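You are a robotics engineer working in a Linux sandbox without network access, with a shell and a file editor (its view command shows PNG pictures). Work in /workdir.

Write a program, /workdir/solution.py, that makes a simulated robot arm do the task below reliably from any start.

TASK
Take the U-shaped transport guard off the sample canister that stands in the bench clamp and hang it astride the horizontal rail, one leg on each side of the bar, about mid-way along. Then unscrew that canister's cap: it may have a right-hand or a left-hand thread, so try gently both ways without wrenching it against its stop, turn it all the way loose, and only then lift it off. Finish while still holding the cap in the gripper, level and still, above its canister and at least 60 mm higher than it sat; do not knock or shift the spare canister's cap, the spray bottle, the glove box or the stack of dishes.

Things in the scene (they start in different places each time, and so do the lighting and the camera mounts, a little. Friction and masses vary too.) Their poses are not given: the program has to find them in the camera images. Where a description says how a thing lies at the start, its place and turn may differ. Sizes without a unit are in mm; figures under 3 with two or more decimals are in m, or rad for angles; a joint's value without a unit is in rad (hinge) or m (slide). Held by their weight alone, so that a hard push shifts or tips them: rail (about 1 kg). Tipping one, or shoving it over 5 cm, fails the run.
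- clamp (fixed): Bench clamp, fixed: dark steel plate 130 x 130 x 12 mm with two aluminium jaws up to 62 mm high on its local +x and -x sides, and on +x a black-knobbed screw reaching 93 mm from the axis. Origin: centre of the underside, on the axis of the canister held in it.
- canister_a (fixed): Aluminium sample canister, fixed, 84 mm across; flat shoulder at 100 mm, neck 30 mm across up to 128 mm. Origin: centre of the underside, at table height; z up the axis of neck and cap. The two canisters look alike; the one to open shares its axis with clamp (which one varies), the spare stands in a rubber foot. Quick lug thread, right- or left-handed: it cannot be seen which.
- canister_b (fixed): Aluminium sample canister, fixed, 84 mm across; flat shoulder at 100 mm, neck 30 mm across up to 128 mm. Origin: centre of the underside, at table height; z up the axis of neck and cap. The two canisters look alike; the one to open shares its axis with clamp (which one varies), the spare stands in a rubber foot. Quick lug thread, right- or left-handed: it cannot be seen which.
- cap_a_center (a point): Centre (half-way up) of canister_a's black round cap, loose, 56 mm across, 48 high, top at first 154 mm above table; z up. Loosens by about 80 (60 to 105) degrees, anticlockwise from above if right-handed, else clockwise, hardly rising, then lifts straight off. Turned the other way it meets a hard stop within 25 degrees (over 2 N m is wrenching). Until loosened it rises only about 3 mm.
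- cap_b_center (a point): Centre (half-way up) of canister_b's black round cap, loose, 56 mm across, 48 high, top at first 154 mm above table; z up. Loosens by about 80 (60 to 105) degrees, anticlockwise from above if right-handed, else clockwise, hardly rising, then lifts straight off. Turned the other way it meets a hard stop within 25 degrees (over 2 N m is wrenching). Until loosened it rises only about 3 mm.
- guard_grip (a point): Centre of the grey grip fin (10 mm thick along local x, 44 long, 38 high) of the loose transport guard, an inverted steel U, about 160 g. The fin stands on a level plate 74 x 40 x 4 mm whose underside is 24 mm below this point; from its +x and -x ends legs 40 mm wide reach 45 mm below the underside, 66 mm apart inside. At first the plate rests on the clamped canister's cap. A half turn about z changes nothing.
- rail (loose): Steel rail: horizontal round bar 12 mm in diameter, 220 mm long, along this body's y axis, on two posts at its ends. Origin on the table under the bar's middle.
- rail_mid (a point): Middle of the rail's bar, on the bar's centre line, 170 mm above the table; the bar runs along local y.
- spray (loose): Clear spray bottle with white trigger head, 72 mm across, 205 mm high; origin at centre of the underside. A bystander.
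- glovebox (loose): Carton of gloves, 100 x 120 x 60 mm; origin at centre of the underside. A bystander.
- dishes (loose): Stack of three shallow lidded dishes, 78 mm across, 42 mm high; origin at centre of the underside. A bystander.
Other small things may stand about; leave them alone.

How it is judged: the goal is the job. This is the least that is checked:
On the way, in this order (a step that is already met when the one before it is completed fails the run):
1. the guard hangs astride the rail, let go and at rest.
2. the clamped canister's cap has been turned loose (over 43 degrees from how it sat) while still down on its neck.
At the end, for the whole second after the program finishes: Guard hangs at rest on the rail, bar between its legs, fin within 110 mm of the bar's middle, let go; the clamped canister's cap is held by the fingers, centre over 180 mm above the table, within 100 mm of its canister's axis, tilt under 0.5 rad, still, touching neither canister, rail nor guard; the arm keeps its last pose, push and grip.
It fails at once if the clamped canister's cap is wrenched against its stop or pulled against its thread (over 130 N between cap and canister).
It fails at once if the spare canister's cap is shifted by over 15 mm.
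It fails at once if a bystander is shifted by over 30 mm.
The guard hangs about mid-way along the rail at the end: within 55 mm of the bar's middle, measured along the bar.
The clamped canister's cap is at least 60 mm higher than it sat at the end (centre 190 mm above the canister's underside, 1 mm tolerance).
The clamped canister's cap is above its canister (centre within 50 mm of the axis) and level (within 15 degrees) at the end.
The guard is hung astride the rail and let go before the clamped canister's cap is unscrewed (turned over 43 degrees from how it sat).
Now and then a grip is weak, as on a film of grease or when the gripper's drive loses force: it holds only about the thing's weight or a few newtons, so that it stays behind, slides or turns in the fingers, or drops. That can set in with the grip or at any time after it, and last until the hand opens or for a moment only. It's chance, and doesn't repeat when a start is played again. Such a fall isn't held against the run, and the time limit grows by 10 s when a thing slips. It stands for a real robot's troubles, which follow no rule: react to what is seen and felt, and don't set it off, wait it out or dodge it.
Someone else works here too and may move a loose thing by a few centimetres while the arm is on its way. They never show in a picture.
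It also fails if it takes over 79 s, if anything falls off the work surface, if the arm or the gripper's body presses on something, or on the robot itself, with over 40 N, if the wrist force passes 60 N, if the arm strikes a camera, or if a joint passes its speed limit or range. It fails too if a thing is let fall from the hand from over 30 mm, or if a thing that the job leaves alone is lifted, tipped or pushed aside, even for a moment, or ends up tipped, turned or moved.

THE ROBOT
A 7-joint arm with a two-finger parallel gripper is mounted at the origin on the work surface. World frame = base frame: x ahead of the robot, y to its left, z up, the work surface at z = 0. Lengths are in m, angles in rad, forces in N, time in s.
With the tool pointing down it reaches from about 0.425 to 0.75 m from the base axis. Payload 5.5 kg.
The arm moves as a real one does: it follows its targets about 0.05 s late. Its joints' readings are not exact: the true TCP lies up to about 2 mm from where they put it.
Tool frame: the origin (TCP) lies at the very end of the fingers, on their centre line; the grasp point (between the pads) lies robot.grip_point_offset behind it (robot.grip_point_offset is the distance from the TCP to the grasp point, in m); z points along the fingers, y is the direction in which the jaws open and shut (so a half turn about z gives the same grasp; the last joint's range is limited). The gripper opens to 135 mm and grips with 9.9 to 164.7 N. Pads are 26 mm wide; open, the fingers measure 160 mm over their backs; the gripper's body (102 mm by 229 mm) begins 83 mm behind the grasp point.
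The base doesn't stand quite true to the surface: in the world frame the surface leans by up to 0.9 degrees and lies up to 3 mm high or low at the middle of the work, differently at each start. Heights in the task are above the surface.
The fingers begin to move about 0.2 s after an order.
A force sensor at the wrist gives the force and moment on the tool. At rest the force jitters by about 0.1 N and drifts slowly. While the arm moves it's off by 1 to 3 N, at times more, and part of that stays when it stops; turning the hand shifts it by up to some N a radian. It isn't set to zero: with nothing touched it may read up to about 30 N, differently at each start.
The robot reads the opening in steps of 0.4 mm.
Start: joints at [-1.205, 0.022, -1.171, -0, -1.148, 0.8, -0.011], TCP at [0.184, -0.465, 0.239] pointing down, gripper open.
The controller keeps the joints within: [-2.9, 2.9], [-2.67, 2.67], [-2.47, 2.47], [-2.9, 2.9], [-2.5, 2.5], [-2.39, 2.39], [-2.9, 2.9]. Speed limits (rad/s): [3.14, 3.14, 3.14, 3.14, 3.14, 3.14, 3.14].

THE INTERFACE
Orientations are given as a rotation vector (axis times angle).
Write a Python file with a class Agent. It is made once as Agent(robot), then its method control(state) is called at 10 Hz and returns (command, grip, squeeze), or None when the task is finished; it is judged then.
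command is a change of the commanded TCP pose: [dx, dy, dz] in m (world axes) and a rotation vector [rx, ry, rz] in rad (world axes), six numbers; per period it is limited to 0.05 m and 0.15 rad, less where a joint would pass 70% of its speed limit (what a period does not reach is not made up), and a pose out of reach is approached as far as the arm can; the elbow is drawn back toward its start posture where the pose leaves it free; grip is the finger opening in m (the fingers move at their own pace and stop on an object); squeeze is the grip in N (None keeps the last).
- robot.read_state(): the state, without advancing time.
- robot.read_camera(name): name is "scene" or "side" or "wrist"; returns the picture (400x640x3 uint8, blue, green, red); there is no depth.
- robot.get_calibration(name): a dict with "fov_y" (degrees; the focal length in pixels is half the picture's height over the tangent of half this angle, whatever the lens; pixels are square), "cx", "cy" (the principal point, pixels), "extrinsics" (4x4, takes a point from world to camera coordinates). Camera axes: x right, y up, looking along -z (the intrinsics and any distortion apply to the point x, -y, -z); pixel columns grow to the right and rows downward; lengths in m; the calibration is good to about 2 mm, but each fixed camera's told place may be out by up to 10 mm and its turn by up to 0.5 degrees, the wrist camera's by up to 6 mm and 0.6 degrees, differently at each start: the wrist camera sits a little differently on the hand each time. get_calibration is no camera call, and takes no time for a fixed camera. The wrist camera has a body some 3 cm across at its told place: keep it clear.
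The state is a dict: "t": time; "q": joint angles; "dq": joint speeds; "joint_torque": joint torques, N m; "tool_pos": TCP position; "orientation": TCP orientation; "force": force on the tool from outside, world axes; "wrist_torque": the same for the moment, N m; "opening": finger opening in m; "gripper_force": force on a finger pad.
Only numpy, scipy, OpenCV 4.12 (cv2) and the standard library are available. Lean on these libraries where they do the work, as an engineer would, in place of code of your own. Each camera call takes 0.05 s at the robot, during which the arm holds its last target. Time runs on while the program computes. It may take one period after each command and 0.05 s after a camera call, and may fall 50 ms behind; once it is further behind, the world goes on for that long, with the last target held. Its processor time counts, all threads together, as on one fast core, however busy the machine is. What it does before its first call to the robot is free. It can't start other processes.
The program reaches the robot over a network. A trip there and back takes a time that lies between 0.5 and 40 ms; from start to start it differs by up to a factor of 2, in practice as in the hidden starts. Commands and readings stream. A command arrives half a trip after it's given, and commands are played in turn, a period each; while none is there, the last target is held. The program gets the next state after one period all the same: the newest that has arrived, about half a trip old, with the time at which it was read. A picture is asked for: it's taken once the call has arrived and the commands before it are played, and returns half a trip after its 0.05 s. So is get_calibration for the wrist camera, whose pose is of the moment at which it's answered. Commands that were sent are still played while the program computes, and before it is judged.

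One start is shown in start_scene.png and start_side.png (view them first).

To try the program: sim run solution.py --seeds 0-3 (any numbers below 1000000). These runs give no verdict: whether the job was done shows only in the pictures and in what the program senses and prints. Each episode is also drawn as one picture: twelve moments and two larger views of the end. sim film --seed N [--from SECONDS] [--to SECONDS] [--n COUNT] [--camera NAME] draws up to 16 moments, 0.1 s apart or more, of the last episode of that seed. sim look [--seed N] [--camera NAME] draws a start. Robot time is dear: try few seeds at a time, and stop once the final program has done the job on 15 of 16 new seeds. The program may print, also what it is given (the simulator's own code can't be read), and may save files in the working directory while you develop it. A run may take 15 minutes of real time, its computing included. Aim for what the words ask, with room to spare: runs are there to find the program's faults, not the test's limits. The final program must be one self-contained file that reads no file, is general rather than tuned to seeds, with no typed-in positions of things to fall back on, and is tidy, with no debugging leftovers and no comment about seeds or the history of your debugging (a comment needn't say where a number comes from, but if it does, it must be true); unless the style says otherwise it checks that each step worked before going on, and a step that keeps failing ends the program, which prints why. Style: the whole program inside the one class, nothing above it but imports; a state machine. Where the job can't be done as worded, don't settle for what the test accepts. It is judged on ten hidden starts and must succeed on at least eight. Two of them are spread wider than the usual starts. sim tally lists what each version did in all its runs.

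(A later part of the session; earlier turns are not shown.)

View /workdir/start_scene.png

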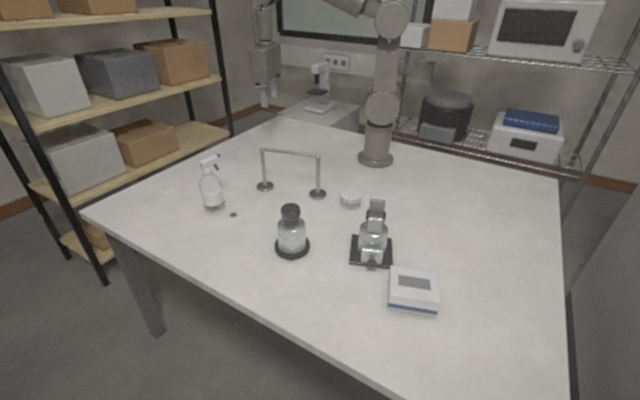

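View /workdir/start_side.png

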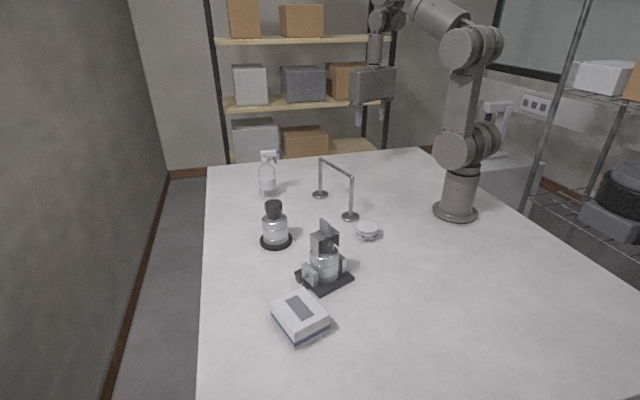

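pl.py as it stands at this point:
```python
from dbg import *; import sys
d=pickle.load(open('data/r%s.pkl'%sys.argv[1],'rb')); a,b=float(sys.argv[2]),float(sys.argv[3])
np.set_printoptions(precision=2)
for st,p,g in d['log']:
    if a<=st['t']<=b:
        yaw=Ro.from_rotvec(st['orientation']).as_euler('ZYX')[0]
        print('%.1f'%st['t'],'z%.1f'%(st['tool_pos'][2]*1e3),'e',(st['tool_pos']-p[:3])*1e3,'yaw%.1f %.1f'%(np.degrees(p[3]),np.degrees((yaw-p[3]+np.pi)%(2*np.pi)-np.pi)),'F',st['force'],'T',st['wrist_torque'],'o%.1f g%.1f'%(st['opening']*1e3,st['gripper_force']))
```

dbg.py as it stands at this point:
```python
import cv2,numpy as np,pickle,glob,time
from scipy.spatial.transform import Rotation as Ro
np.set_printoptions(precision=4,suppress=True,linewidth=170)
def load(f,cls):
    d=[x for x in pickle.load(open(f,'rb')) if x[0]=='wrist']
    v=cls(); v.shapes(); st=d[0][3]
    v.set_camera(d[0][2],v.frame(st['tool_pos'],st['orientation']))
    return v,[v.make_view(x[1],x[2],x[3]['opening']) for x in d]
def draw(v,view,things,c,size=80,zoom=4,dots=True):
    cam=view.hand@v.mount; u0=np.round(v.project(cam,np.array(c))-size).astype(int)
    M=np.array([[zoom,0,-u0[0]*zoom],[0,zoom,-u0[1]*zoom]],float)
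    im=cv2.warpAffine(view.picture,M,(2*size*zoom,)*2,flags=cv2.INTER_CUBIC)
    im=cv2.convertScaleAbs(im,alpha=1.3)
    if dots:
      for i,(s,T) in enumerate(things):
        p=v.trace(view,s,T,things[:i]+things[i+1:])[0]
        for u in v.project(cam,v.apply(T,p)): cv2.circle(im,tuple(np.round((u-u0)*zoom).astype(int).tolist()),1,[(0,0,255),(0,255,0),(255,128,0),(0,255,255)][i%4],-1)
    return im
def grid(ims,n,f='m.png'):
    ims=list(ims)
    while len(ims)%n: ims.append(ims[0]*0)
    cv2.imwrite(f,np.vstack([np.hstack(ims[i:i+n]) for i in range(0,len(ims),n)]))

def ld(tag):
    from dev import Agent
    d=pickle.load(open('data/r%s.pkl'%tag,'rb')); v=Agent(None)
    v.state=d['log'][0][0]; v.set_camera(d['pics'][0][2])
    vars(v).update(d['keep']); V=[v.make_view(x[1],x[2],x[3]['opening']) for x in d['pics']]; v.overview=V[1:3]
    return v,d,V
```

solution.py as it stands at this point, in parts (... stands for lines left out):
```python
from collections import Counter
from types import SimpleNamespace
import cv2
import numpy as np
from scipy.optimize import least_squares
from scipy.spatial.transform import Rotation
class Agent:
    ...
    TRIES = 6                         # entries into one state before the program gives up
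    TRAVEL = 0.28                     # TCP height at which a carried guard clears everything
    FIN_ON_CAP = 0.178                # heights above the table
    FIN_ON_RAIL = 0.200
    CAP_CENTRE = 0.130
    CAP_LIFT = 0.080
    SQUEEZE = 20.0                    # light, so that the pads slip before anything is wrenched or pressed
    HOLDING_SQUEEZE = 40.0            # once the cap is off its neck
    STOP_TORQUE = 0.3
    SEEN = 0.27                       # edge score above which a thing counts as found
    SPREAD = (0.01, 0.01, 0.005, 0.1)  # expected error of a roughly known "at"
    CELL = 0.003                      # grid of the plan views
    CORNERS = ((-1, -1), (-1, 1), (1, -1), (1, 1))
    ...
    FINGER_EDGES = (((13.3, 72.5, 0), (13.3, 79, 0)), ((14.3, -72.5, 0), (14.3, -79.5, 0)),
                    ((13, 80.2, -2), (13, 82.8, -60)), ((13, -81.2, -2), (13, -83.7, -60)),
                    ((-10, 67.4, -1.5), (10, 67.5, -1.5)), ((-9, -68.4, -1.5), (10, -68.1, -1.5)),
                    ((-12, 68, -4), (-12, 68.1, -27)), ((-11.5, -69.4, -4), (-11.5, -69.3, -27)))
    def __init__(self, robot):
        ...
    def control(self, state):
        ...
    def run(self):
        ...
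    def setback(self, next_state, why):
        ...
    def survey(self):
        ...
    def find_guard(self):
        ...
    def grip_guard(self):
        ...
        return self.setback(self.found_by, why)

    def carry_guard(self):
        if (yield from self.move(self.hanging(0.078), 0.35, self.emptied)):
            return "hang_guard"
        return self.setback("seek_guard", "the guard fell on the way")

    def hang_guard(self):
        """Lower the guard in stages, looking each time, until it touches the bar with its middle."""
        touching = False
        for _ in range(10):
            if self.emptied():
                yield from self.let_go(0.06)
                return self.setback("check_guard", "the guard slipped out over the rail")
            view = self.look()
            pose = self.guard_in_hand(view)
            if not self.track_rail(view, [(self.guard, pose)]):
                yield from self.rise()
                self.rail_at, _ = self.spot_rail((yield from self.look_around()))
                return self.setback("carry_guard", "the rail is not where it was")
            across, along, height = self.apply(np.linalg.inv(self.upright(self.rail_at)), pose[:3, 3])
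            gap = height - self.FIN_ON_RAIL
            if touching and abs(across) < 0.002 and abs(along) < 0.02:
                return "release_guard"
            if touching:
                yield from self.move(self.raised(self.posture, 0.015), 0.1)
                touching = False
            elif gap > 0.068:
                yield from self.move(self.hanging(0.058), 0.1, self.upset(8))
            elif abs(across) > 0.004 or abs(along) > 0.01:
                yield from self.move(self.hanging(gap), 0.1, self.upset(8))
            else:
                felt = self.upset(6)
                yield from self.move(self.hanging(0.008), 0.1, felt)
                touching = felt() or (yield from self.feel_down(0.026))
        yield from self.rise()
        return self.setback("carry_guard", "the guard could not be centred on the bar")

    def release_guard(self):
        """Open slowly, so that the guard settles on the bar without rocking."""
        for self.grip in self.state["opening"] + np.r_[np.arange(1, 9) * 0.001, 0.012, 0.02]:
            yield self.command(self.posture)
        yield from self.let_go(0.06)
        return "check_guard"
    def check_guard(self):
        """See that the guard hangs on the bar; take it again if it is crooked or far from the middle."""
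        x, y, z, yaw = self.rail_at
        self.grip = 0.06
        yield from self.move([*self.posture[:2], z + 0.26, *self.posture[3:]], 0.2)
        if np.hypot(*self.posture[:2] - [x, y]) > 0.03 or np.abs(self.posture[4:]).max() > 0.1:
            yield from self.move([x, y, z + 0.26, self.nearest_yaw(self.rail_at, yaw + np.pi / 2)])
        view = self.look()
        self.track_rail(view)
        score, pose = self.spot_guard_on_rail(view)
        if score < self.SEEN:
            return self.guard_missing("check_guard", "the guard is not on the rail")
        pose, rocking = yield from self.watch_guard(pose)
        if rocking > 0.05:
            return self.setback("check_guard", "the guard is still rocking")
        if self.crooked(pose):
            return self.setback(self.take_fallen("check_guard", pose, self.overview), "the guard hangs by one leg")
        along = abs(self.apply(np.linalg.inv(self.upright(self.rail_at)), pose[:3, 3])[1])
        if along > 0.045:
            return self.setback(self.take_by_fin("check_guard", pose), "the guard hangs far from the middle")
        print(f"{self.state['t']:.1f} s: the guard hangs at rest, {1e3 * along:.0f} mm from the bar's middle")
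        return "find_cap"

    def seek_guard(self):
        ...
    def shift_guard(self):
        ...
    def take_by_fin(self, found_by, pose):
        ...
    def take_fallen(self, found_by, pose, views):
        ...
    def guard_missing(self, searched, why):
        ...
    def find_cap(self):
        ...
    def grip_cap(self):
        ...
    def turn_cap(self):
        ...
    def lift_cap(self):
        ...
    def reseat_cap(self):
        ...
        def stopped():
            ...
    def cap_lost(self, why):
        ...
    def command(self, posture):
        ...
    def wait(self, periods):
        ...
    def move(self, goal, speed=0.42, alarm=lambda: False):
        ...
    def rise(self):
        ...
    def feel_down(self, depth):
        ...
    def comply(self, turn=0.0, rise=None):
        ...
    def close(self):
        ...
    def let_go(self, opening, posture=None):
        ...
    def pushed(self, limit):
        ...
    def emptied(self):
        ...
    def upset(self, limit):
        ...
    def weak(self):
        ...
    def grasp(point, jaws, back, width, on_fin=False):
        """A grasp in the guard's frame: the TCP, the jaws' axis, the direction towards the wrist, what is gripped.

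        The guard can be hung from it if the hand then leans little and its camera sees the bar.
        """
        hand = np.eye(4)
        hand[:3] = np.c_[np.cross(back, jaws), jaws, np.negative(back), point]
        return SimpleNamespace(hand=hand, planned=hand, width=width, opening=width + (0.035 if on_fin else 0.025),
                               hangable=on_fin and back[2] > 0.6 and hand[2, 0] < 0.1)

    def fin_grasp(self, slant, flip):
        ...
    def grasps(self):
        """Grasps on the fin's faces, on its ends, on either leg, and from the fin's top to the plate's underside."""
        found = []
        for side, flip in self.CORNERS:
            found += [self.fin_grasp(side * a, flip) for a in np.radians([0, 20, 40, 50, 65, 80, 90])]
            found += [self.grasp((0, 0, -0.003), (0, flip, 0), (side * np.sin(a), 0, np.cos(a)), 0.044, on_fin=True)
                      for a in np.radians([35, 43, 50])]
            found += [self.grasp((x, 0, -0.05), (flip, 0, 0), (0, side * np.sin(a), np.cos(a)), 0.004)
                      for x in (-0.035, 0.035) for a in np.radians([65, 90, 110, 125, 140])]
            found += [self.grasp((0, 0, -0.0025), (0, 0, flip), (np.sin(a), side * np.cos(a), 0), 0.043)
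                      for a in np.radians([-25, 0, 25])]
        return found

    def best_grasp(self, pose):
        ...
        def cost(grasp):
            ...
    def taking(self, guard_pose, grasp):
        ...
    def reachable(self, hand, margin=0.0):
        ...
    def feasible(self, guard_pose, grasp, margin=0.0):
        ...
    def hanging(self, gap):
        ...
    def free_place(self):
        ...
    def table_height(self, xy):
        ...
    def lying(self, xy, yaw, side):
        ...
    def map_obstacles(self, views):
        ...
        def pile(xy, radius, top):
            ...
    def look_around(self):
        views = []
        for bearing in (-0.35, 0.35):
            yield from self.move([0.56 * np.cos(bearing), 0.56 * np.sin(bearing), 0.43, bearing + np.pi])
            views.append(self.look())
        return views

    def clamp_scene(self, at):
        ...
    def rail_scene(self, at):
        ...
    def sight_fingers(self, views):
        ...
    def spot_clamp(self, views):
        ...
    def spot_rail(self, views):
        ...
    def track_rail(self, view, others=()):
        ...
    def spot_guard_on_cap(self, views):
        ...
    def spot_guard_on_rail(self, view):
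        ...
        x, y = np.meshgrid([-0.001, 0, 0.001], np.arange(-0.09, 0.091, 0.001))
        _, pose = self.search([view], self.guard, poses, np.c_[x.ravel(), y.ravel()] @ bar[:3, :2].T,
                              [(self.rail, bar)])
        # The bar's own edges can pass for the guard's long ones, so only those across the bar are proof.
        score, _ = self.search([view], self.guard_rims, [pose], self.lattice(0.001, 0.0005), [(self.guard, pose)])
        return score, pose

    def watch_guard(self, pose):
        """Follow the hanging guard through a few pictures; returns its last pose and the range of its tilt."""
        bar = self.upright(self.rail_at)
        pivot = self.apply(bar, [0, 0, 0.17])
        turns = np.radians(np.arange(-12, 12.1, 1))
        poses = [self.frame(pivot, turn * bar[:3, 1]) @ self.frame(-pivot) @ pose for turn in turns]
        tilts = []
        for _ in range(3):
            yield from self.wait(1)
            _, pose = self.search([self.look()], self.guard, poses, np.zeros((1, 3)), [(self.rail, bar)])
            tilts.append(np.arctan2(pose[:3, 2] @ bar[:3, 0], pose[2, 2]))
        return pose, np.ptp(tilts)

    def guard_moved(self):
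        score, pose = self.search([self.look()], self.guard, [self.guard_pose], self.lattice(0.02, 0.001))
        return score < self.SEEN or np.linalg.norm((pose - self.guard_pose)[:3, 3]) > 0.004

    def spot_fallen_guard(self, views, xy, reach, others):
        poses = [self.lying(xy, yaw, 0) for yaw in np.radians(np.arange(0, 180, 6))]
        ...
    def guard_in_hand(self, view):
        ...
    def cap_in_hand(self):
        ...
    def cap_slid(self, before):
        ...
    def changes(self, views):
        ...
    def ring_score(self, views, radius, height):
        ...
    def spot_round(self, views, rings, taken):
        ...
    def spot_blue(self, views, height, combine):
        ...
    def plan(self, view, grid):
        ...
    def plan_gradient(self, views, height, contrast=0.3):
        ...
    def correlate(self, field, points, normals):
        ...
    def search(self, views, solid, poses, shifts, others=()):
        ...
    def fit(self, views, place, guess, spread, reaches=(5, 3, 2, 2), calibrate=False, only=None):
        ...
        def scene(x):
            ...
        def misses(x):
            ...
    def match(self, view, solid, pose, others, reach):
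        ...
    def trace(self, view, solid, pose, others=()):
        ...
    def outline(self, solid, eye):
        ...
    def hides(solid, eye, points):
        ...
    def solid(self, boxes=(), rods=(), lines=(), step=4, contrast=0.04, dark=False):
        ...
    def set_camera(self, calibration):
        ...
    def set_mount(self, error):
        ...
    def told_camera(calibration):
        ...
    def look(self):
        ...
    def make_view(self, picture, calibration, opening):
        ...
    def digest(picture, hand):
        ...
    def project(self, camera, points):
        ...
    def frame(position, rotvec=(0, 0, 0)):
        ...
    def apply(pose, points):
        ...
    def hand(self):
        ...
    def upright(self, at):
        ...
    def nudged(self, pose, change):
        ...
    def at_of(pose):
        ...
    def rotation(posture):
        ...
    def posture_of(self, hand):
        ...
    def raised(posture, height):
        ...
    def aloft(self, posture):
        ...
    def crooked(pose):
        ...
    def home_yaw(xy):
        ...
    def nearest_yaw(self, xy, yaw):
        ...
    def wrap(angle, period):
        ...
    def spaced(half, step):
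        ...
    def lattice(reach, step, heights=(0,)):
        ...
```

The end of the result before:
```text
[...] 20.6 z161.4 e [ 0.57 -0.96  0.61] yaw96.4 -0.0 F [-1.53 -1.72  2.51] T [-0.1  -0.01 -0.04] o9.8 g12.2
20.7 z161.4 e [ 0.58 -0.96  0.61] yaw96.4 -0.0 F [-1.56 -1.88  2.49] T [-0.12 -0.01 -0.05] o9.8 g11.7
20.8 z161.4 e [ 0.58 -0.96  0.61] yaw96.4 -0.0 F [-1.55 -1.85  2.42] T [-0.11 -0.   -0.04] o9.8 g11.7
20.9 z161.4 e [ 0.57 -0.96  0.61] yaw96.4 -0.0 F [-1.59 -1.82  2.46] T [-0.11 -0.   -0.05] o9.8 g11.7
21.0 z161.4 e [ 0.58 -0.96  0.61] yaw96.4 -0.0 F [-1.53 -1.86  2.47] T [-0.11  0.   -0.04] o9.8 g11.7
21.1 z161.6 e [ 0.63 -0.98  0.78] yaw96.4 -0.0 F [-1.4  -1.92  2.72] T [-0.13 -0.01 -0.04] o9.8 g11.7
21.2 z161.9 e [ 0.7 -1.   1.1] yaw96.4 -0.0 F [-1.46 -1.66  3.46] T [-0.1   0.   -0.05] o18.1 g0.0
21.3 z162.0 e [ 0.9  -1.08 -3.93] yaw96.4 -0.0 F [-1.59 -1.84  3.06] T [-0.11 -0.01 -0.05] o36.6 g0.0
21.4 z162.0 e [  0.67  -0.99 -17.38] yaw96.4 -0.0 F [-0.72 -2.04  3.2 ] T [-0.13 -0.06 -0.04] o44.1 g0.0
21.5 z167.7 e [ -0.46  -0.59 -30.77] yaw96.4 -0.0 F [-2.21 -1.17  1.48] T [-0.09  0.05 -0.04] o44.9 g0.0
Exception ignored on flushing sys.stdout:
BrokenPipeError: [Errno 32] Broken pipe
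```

```bash
cd /workdir && cat > ed.py <<'EOF'
s=open('solution.py').read()
def rep(a,b):
    global s
    assert s.count(a)==1,(s.count(a),a)
    s=s.replace(a,b)
rep('''        score, pose = self.spot_guard_on_rail(view)
        if score < self.SEEN:''','''        score, pose = self.spot_guard_on_rail(view)
        if score < self.SEEN + 0.07:''')
rep('''        pose, rocking = yield from self.watch_guard(pose)
        if rocking > 0.05:
            return self.setback("check_guard", "the guard is still rocking")
        if self.crooked(pose):
            return self.setback(self.take_fallen("check_guard", pose, self.overview), "the guard hangs by one leg")
''','''        if self.crooked(pose):
            return self.setback(self.take_fallen("check_guard", pose, self.overview), "the guard hangs by one leg")
        if (yield from self.rocking(pose)) > 0.06:
            yield from self.wait(10)
            return self.setback("check_guard", "the guard is still rocking")
''')
a=s.index('    def watch_guard'); b=s.index('    def guard_moved')
s=s[:a]+'''    def rocking(self, pose):
        """The range of the hanging guard's tilt over a few pictures."""
        bar = self.upright(self.rail_at)
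        pivot = self.apply(bar, [0, 0, 0.17])
        poses = [self.frame(pivot, turn * bar[:3, 1]) @ self.frame(-pivot) @ pose
                 for turn in np.radians(np.arange(-12, 13))]
        tilts = []
        for _ in range(3):
            yield from self.wait(1)
            _, seen = self.search([self.look()], self.guard, poses, np.zeros((1, 3)), [(self.rail, bar)])
            tilts.append(np.arcsin(seen[:3, 2] @ bar[:3, 0]))
        return np.ptp(tilts)

'''+s[b:]
open('solution.py','w').write(s)
EOF
python3 ed.py; cat >> tail.py <<'EOF'
    def rocking(self,pose):
        r=yield from super().rocking(pose); print('rock %.1f tilt %.0f'%(np.degrees(r),np.degrees(np.arccos(min(1,pose[2,2]))))); return r
EOF
cat solution.py tail.py > dev.py
cat > dropA.py <<'EOF'

class Agent(Agent):
    k=0
    def control(self,state):
        r=super().control(state)
        if r is not None and self.visits['hang_guard']==1:
            self.k+=1
            if 5<=self.k<6: print('DROP',state['t'],state['tool_pos']); return r[0],0.013,r[2]
        return r
EOF
cat > dropD.py <<'EOF'

class Agent(Agent):
    def release_guard(self):
        if self.visits['release_guard']==1:
            e=self.upright(self.rail_at)[:3,0]*0.018*(1 if int(self.tag)%2 else -1)
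            yield from self.move(self.raised(self.posture,0.004),0.1)
            yield from self.move(self.posture+np.r_[e,0,0,0],0.1)
        return (yield from super().release_guard())
EOF
cat dev.py dropA.py > dA.py; cat dev.py dropD.py > dD.py; sim run dA.py --seeds 21; sim run dD.py --seeds 22-23
```

```text
seed 21: ran (17.42 s, 2.01 s of it while the program computed)
  peaks (forces smoothed over 0.04 s; joint_speed as a share of its limit): {'wrist_N': 4.31, 'joint_speed': 0.38}
  printed:
    tag 51527
    DROP 14.3167 [ 0.5466 -0.1972  0.2516]
    15.3 s: the guard slipped out over the rail -> check_guard
    15.7 s: the guard has come to rest where the hand cannot take it safely -> failed
    15.7 s: the guard hangs by one leg -> failed
    _fingers=0.92 d_on_cap=0.55 d_on_cap=0.49 rd_moved=0.59 _in_hand=0.65 _in_hand=0.65 ack_rail=0.75 _in_hand=0.66 _in_hand=0.66 ack_rail=0.77 ack_rail=0.61 _on_rail=0.66 _on_rail=0.55
seed 21 drawn, picture: /workdir/pics/film_52_21.png
1 run
seed 22: ran (41.27 s, 3.04 s of it while the program computed)
  peaks (forces smoothed over 0.04 s; joint_speed as a share of its limit): {'wrist_N': 13.13, 'joint_speed': 0.42}
  printed:
    tag 32628
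    13.3 s: the grip gave way as the guard was lifted -> find_guard
    29.7 s: the guard hangs by one leg -> grip_guard
    37.1 s: the grip on the guard is not sound -> check_guard
    39.5 s: the guard has come to rest where the hand cannot take it safely -> failed
    39.5 s: the guard hangs by one leg -> failed
    _fingers=0.90 d_on_cap=0.48 d_on_cap=0.43 rd_moved=0.48 d_on_cap=0.44 d_on_cap=0.42 rd_moved=0.46 _in_hand=0.66 _in_hand=0.66 ack_rail=0.75 _in_hand=0.66 _in_hand=0.66 ack_rail=0.79 _in_hand=0.65 _in_hand=0.65 ack_rail=0.69 ack_rail=0.61 _on_rail=0.56 _on_rail=0.61 ack_rail=0.59 _on_rail=0.55 _on_rail=0.49
seed 23: ran (67.07 s, 3.26 s of it while the program computed)
  peaks (forces smoothed over 0.04 s; joint_speed as a share of its limit): {'wrist_N': 25.73, 'joint_speed': 0.6}; upsets: ['rail was moved 27 mm at 13.0 s']
  printed:
    tag 04323
    20.2 s: the guard hangs by one leg -> grip_guard
    27.7 s: the grip on the guard is not sound -> check_guard
    30.1 s: the guard hangs by one leg -> grip_guard
    rock 1.0 tilt 0
    49.4 s: the guard hangs at rest, 2 mm from the bar's middle
    65.7 s: done; the guard hangs on the rail and the cap is held up
    _fingers=0.94 d_on_cap=0.50 d_on_cap=0.54 rd_moved=0.61 _in_hand=0.57 _in_hand=0.57 ack_rail=0.66 _in_hand=0.62 _in_hand=0.62 ack_rail=0.78 _in_hand=0.58 _in_hand=0.58 ack_rail=0.77 ack_rail=0.61 _on_rail=0.59 _on_rail=0.62 ack_rail=0.64 _on_rail=0.59 _on_rail=0.49 _in_hand=0.74 _in_hand=0.70 ack_rail=0.53 _in_hand=0.66 _in_hand=0.64 ack_rail=0.53 _in_hand=0.71 _in_hand=0.62 ack_rail=0.55 ack_rail=0.58 _on_rail=0.42 _on_rail=0.60 rocking=0.60 rocking=0.60 rocking=0.46 find_cap=0.78 _in_hand=0.65 _in_hand=0.65 _in_hand=0.76
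seed 22 drawn, picture: /workdir/pics/film_54_22.png
seed 23 drawn, picture: /workdir/pics/film_54_23.png
2 run
```

```bash
cd /workdir && python3 pl.py 32628 35 38 | cut -c1-110; python3 pl.py 04323 26 28.5| cut -c1-110; cat > t11.py <<'EOF'
from dbg import *
ims=[]
for tag in '51527 32628 04323'.split():
    v,d,V=ld(tag); R=v.upright(v.rail_at); v.posture=d['log'][-1][1]
    for w,x in zip(V,d['pics']):
        if np.linalg.norm(w.hand[:2,3]-v.rail_at[:2])<.05 and x[3]['opening']>.048 and w.hand[2,3]>.23:
            s,p=v.spot_guard_on_rail(w)
            if not v.crooked(p): continue
            v.obstacles=v.map_obstacles(v.overview)
            print(tag,x[3]['t'],s,np.degrees(np.arccos(p[2,2])),p[:3,3],p[:3,2],[(int(v.reachable(p@g.hand)),int(v.feasible(p,g))) for g in v.grasps() if g.width==.044 and (p@g.hand)[2,2]<-.5])
            ims.append(draw(v,w,[(v.guard,p),(v.rail,R)],p[:3,3],70,3))
grid(ims,3)
EOF
python3 t11.py
```

View /workdir/m.png

```text
35.0 z168.7 e [ 0.46 -0.17  0.7 ] yaw191.8 -0.0 F [ -2.89  -8.49 -14.51] T [ 0.18 -0.04  0.05] o69.4 g0.0
35.1 z168.8 e [ 0.54 -0.14  0.74] yaw191.8 -0.0 F [ -3.02  -8.69 -14.49] T [ 0.18 -0.04  0.06] o50.5 g0.0
35.2 z168.8 e [ 0.62 -0.1   0.78] yaw191.8 -0.0 F [ -2.94  -8.65 -14.34] T [ 0.18 -0.03  0.06] o30.5 g0.0
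35.3 z168.8 e [ 0.64 -0.09  0.74] yaw191.8 -0.0 F [ -2.78  -8.61 -14.32] T [ 0.18 -0.03  0.06] o10.2 g0.0
35.4 z168.4 e [ 0.37 -0.21  0.35] yaw191.8 -0.0 F [ -3.13  -8.62 -14.78] T [ 0.18 -0.03  0.06] o1.1 g0.0
35.5 z168.3 e [ 0.33 -0.23  0.28] yaw191.8 -0.0 F [ -2.97  -8.82 -14.6 ] T [ 0.18 -0.04  0.06] o0.4 g0.0
35.6 z168.3 e [ 0.33 -0.23  0.28] yaw191.8 -0.0 F [ -3.01  -8.79 -14.42] T [ 0.18 -0.04  0.06] o0.4 g0.0
35.7 z168.3 e [ 0.33 -0.24  0.28] yaw191.8 -0.0 F [ -3.02  -8.74 -14.52] T [ 0.18 -0.04  0.06] o0.4 g0.0
35.8 z168.4 e [ 0.78 -0.03  0.39] yaw191.8 -0.0 F [ -2.87  -8.88 -14.76] T [ 0.19 -0.05  0.06] o0.4 g0.0
35.9 z168.4 e [ 0.85 -0.    0.4 ] yaw191.8 -0.0 F [ -2.91  -8.77 -14.76] T [ 0.19 -0.04  0.06] o10.2 g0.0
36.0 z168.4 e [0.86 0.01 0.4 ] yaw191.8 -0.0 F [ -3.06  -8.83 -14.78] T [ 0.19 -0.04  0.06] o29.0 g0.0
36.1 z168.4 e [0.86 0.01 0.4 ] yaw191.8 -0.0 F [ -2.86  -8.76 -14.84] T [ 0.19 -0.04  0.06] o49.0 g0.0
36.2 z168.4 e [ 0.86  0.   -5.8 ] yaw191.8 -0.0 F [ -2.93  -8.84 -14.86] T [ 0.19 -0.04  0.06] o69.0 g0.0
36.3 z168.6 e [  0.05  -0.35 -21.65] yaw191.8 -0.0 F [ -3.01  -8.85 -16.42] T [ 0.18 -0.02  0.05] o77.7 g0.0
36.4 z178.1 e [  0.23  -0.25 -33.96] yaw191.8 -0.1 F [ -3.16  -9.38 -15.11] T [0.16 0.01 0.04] o78.8 g0.0
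36.5 z199.0 e [  1.76   0.5  -36.9 ] yaw191.8 -0.1 F [ -2.8   -8.28 -14.48] T [ 0.18 -0.04  0.05] o79.2 g0.0
36.6 z223.4 e [  1.98   0.67 -34.38] yaw191.8 -0.1 F [ -2.99  -9.74 -15.49] T [ 0.18 -0.03  0.05] o79.2 g0.0
36.7 z247.1 e [  1.94   0.75 -26.72] yaw191.8 -0.1 F [ -3.21  -8.83 -14.16] T [ 0.16 -0.01  0.04] o79.2 g0.0
36.8 z267.1 e [  1.84   0.8  -12.9 ] yaw191.8 -0.1 F [ -3.07  -7.95 -14.13] T [ 0.17 -0.03  0.05] o79.2 g0.0
36.9 z279.6 e [ 1.71  0.81 -0.37] yaw191.8 -0.1 F [ -2.99  -8.85 -12.5 ] T [ 0.16 -0.03  0.06] o79.2 g0.0
37.0 z282.5 e [0.91 0.48 2.51] yaw191.8 -0.1 F [ -3.58  -8.35 -13.3 ] T [0.17 0.   0.03] o79.2 g0.0
37.1 z281.2 e [0.27 0.2  9.2 ] yaw191.8 -0.0 F [ -3.11  -8.36 -14.21] T [ 0.17 -0.01  0.04] o79.2 g0.0
37.2 z279.9 e [-0.47 -0.14 15.92] yaw191.8 -0.0 F [ -2.5   -7.64 -11.39] T [ 0.24 -0.17  0.04] o79.2 g0.0
37.3 z270.4 e [-1.2  -0.5   6.41] yaw191.8 -0.0 F [ -3.01  -8.54 -14.32] T [ 0.19 -0.04  0.05] o79.2 g0.0
37.4 z263.1 e [-0.63 -0.28 -0.87] yaw191.8 0.0 F [ -2.81  -8.69 -15.89] T [ 0.18 -0.05  0.05] o69.4 g0.0
37.5 z263.5 e [-0.83 -0.29 -0.5 ] yaw192.6 -0.8 F [ -3.31  -8.82 -14.25] T [ 0.18 -0.03  0.05] o61.1 g0.0
37.6 z264.1 e [-1.44 -0.33  0.06] yaw194.9 -2.8 F [ -3.23  -9.06 -13.98] T [ 0.17 -0.04  0.05] o60.3 g0.0
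37.7 z264.1 e [-2.51 -1.55  0.07] yaw198.4 -5.0 F [ -3.49  -8.03 -14.  ] T [ 0.2  -0.02  0.03] o59.9 g0.0
37.8 z264.0 e [-3.94 -3.16  0.02] yaw203.1 -6.9 F [ -2.9   -8.5  -14.36] T [ 0.19 -0.01  0.01] o59.9 g0.0
37.9 z263.7 e [-5.11 -3.19 -0.33] yaw208.7 -8.5 F [ -3.4   -8.42 -14.2 ] T [ 0.2   0.03 -0.01] o59.9 g0.0
26.1 z167.1 e [ 0.02 -0.04  0.41] yaw170.0 -0.0 F [-11.17   7.06  -0.64] T [-0.08 -0.29 -0.43] o0.4 g0.0
26.2 z167.1 e [ 0.07 -0.05  0.4 ] yaw170.0 -0.0 F [-11.21   6.96  -0.69] T [-0.07 -0.29 -0.44] o0.4 g0.0
26.3 z167.1 e [ 0.1  -0.05  0.39] yaw170.0 -0.0 F [-11.21   6.99  -0.81] T [-0.07 -0.3  -0.44] o0.4 g0.0
26.4 z167.1 e [ 0.14 -0.06  0.39] yaw170.0 -0.0 F [-11.17   7.07  -0.66] T [-0.07 -0.29 -0.43] o0.4 g0.0
26.5 z167.1 e [ 0.18 -0.06  0.38] yaw170.0 -0.0 F [-11.25   6.9   -0.61] T [-0.06 -0.29 -0.43] o8.7 g0.0
26.6 z167.1 e [ 0.21 -0.07  0.38] yaw170.0 -0.0 F [-11.21   6.96  -0.8 ] T [-0.07 -0.3  -0.44] o27.1 g0.0
26.7 z167.1 e [ 0.24 -0.07  0.37] yaw170.0 -0.0 F [-11.21   7.09  -0.75] T [-0.06 -0.3  -0.44] o47.1 g0.0
26.8 z167.1 e [ 0.27 -0.08 -5.91] yaw170.0 -0.0 F [-11.21   7.02  -0.78] T [-0.07 -0.29 -0.44] o67.5 g0.0
26.9 z168.0 e [  1.06  -0.22 -21.14] yaw170.0 0.0 F [-11.89   7.47  -2.49] T [-0.06 -0.24 -0.43] o77.7 g0.0
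27.0 z177.3 e [  3.69  -0.68 -33.95] yaw170.0 0.0 F [-10.37   8.06  -3.06] T [-0.07 -0.38 -0.44] o78.8 g0.0
27.1 z197.3 e [  3.35  -0.63 -38.14] yaw170.0 0.0 F [-10.91   7.62  -1.59] T [-0.07 -0.28 -0.44] o78.8 g0.0
27.2 z221.1 e [  3.57  -0.68 -36.45] yaw170.0 0.0 F [-10.98   7.    -0.38] T [-0.06 -0.33 -0.44] o79.2 g0.0
27.3 z244.9 e [  2.14  -0.44 -28.81] yaw170.0 0.0 F [-11.14   8.2   -0.69] T [-0.07 -0.3  -0.43] o79.2 g0.0
27.4 z265.4 e [  0.22  -0.1  -14.62] yaw170.0 0.0 F [-11.71   7.14  -0.76] T [-0.04 -0.23 -0.43] o79.2 g0.0
27.5 z278.9 e [ 0.34 -0.13 -1.09] yaw170.0 0.0 F [-10.93   7.05   0.91] T [-0.06 -0.25 -0.43] o79.2 g0.0
27.6 z282.6 e [ 0.25 -0.12  2.58] yaw170.0 0.0 F [-11.62   7.28  -0.47] T [-0.05 -0.27 -0.44] o79.2 g0.0
27.7 z281.7 e [ 0.41 -0.14  9.04] yaw170.0 0.0 F [-11.26   7.01  -1.27] T [-0.06 -0.3  -0.45] o79.2 g0.0
27.8 z280.7 e [ 0.11 -0.32 15.45] yaw170.0 0.0 F [-9.83  6.88  1.98] T [-0.07 -0.43 -0.45] o79.2 g0.0
27.9 z271.4 e [-0.99 -0.69  6.14] yaw170.0 -0.0 F [-10.73   7.04  -1.17] T [-0.07 -0.28 -0.42] o79.2 g0.0
28.0 z263.6 e [ 0.57 -0.97 -1.71] yaw170.0 -0.0 F [-10.18   6.69  -3.1 ] T [-0.07 -0.4  -0.43] o70.9 g0.0
28.1 z264.2 e [ 0.6  -1.03 -1.11] yaw170.8 -0.8 F [-11.04   6.72  -1.38] T [-0.05 -0.3  -0.43] o61.5 g0.0
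28.2 z265.1 e [ 1.23 -1.31 -0.16] yaw173.1 -3.0 F [-11.46   7.24  -1.53] T [-0.04 -0.27 -0.44] o60.3 g0.0
28.3 z265.5 e [ 3.14 -1.74  0.21] yaw176.7 -5.2 F [-10.14   7.26  -1.04] T [-0.06 -0.36 -0.42] o59.9 g0.0
28.4 z265.7 e [ 3.92 -2.18  0.38] yaw181.4 -7.3 F [-10.86   6.89  -1.1 ] T [-0.05 -0.29 -0.42] o59.9 g0.0
28.5 z265.7 e [ 4.56 -2.39  0.41] yaw187.0 -9.0 F [-11.22   6.28  -0.87] T [-0.03 -0.28 -0.41] o59.9 g0.0
51527 15.6917 0.5508641792436467 98.0 [ 0.5197 -0.1955  0.1434] [-0.9643  0.2251 -0.1392] [(0, 0), (0, 0), (0, 0), (0, 0)]
32628 29.7 0.631116910471957 54.0 [0.4113 0.1821 0.1697] [-0.7914 -0.1679  0.5878] [(0, 0), (0, 0), (0, 0), (0, 0), (0, 0), (1, 1)]
32628 39.5417 0.49260551027489363 74.0 [0.4168 0.1792 0.1562] [-0.9403 -0.1995  0.2756] [(0, 0), (0, 0), (0, 0), (0, 0), (0, 0), (0, 0)]
04323 20.2333 0.7133091333868348 54.0 [ 0.537  -0.0897  0.1694] [ 0.7979 -0.1335  0.5878] [(0, 0), (0, 0), (0, 0), (1, 1), (1, 1), (1, 1)]
04323 30.075 0.4856626314008677 74.0 [ 0.5334 -0.0881  0.1559] [ 0.9481 -0.1586  0.2756] [(0, 0), (0, 0), (0, 0), (1, 1), (1, 1), (1, 1)]
```

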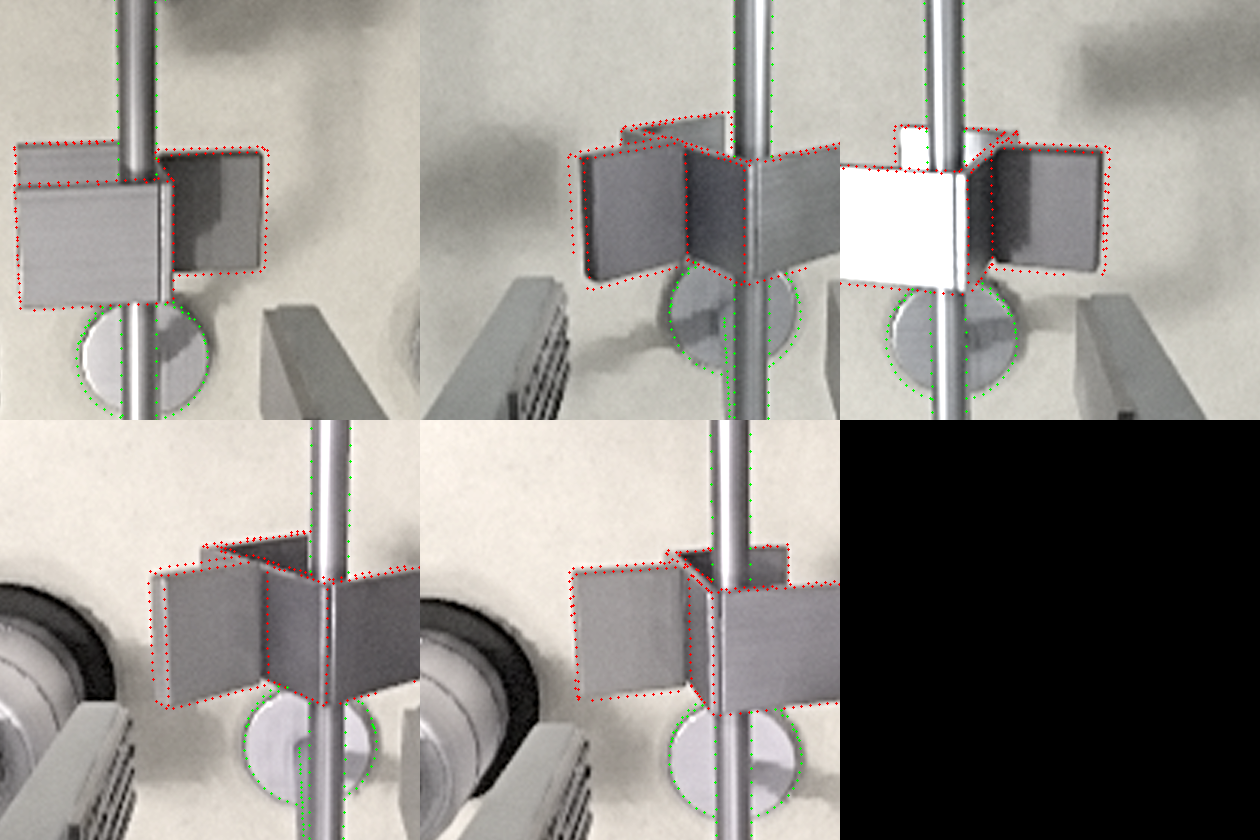

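```bash
cd /workdir && cat > ed.py <<'EOF'
s=open('solution.py').read()
def rep(a,b):
    global s
    assert s.count(a)==1,(s.count(a),a)
    s=s.replace(a,b)
rep('''        if self.crooked(pose):
            return self.setback(self.take_fallen("check_guard", pose, self.overview), "the guard hangs by one leg")
        if (yield from self.rocking(pose)) > 0.06:
            yield from self.wait(10)
            return self.setback("check_guard", "the guard is still rocking")
''','''        if (yield from self.rocking(pose)) > 0.06:
            yield from self.wait(15)
            return self.setback("check_guard", "the guard is still rocking")
        if self.crooked(pose):
            return self.setback(self.take_fallen("check_guard", pose, self.overview), "the guard hangs by one leg")
''')
rep('''        tilts = []
        for _ in range(3):
            yield from self.wait(1)
            _, seen = self.search([self.look()], self.guard, poses, np.zeros((1, 3)), [(self.rail, bar)])
            tilts.append(np.arcsin(seen[:3, 2] @ bar[:3, 0]))
        return np.ptp(tilts)
''','''        views = []
        for _ in range(3):
            yield from self.wait(1)
            views.append(self.look())
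        seen = [self.search([view], self.guard, poses, np.zeros((1, 3)), [(self.rail, bar)])[1] for view in views]
        return np.ptp([np.arctan2(pose[:3, 2] @ bar[:3, 0], pose[2, 2]) for pose in seen])
''')
rep('np.radians([35, 43, 50])','np.radians([35, 43, 50, 55])')
rep('back[2] > 0.6','back[2] > 0.55')
open('solution.py','w').write(s)
EOF
python3 ed.py; cat solution.py tail.py > dev.py; cat dev.py dropA.py > dA.py; sim run dA.py --seeds 21,23,25
```

```text
seed 21: ran (18.1 s, 2.1 s of it while the program computed)
  peaks (forces smoothed over 0.04 s; joint_speed as a share of its limit): {'wrist_N': 4.3, 'joint_speed': 0.38}
  printed:
    tag 51527
    DROP 14.35 [ 0.5466 -0.196   0.2516]
    15.3 s: the guard slipped out over the rail -> check_guard
    rock 3.0 tilt 98
    16.5 s: the guard has come to rest where the hand cannot take it safely -> failed
    16.5 s: the guard hangs by one leg -> failed
    _fingers=0.92 d_on_cap=0.54 d_on_cap=0.52 rd_moved=0.55 _in_hand=0.63 _in_hand=0.63 ack_rail=0.74 _in_hand=0.65 _in_hand=0.64 ack_rail=0.75 ack_rail=0.60 _on_rail=0.68 _on_rail=0.54 rocking=0.43 rocking=0.52 rocking=0.19
seed 23: ran (33.82 s, 2.0 s of it while the program computed)
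  peaks (forces smoothed over 0.04 s; joint_speed as a share of its limit): {'wrist_N': 19.0, 'joint_speed': 0.43}; upsets: ['rail was moved 27 mm at 13.1 s']
  printed:
    tag 04323
    DROP 14.35 [ 0.4925 -0.0863  0.2585]
    15.4 s: the guard slipped out over the rail -> check_guard
    rock 0.0 tilt 0
    16.6 s: the guard hangs at rest, 7 mm from the bar's middle
    32.5 s: done; the guard hangs on the rail and the cap is held up
    _fingers=0.94 d_on_cap=0.50 d_on_cap=0.55 rd_moved=0.61 _in_hand=0.57 _in_hand=0.57 ack_rail=0.67 _in_hand=0.33 _in_hand=0.03 ack_rail=0.73 ack_rail=0.66 _on_rail=0.50 _on_rail=0.53 rocking=0.50 rocking=0.50 rocking=0.50 find_cap=0.78 _in_hand=0.65 _in_hand=0.70 _in_hand=0.79
seed 25: ran (21.06 s, 2.38 s of it while the program computed)
  peaks (forces smoothed over 0.04 s; joint_speed as a share of its limit): {'wrist_N': 3.97, 'joint_speed': 0.44}
  printed:
    tag 08387
    DROP 14.5917 [ 0.3911 -0.1889  0.2493]
    15.6 s: the guard slipped out over the rail -> check_guard
    rock 17.0 tilt 66
    18.4 s: the guard is still rocking -> check_guard
    rock 0.0 tilt 74
    19.5 s: the guard has come to rest where the hand cannot take it safely -> failed
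    19.5 s: the guard hangs by one leg -> failed
    _fingers=0.92 d_on_cap=0.42 d_on_cap=0.45 rd_moved=0.53 _in_hand=0.59 _in_hand=0.59 ack_rail=0.75 _in_hand=0.60 _in_hand=0.60 ack_rail=0.78 ack_rail=0.63 _on_rail=0.54 _on_rail=0.59 rocking=0.63 rocking=0.46 rocking=0.44 ack_rail=0.63 _on_rail=0.47 _on_rail=0.40 rocking=0.47 rocking=0.46 rocking=0.47
seed 21 drawn, picture: /workdir/pics/film_57_21.png
seed 23 drawn, picture: /workdir/pics/film_57_23.png
seed 25 drawn, picture: /workdir/pics/film_57_25.png
3 run
```

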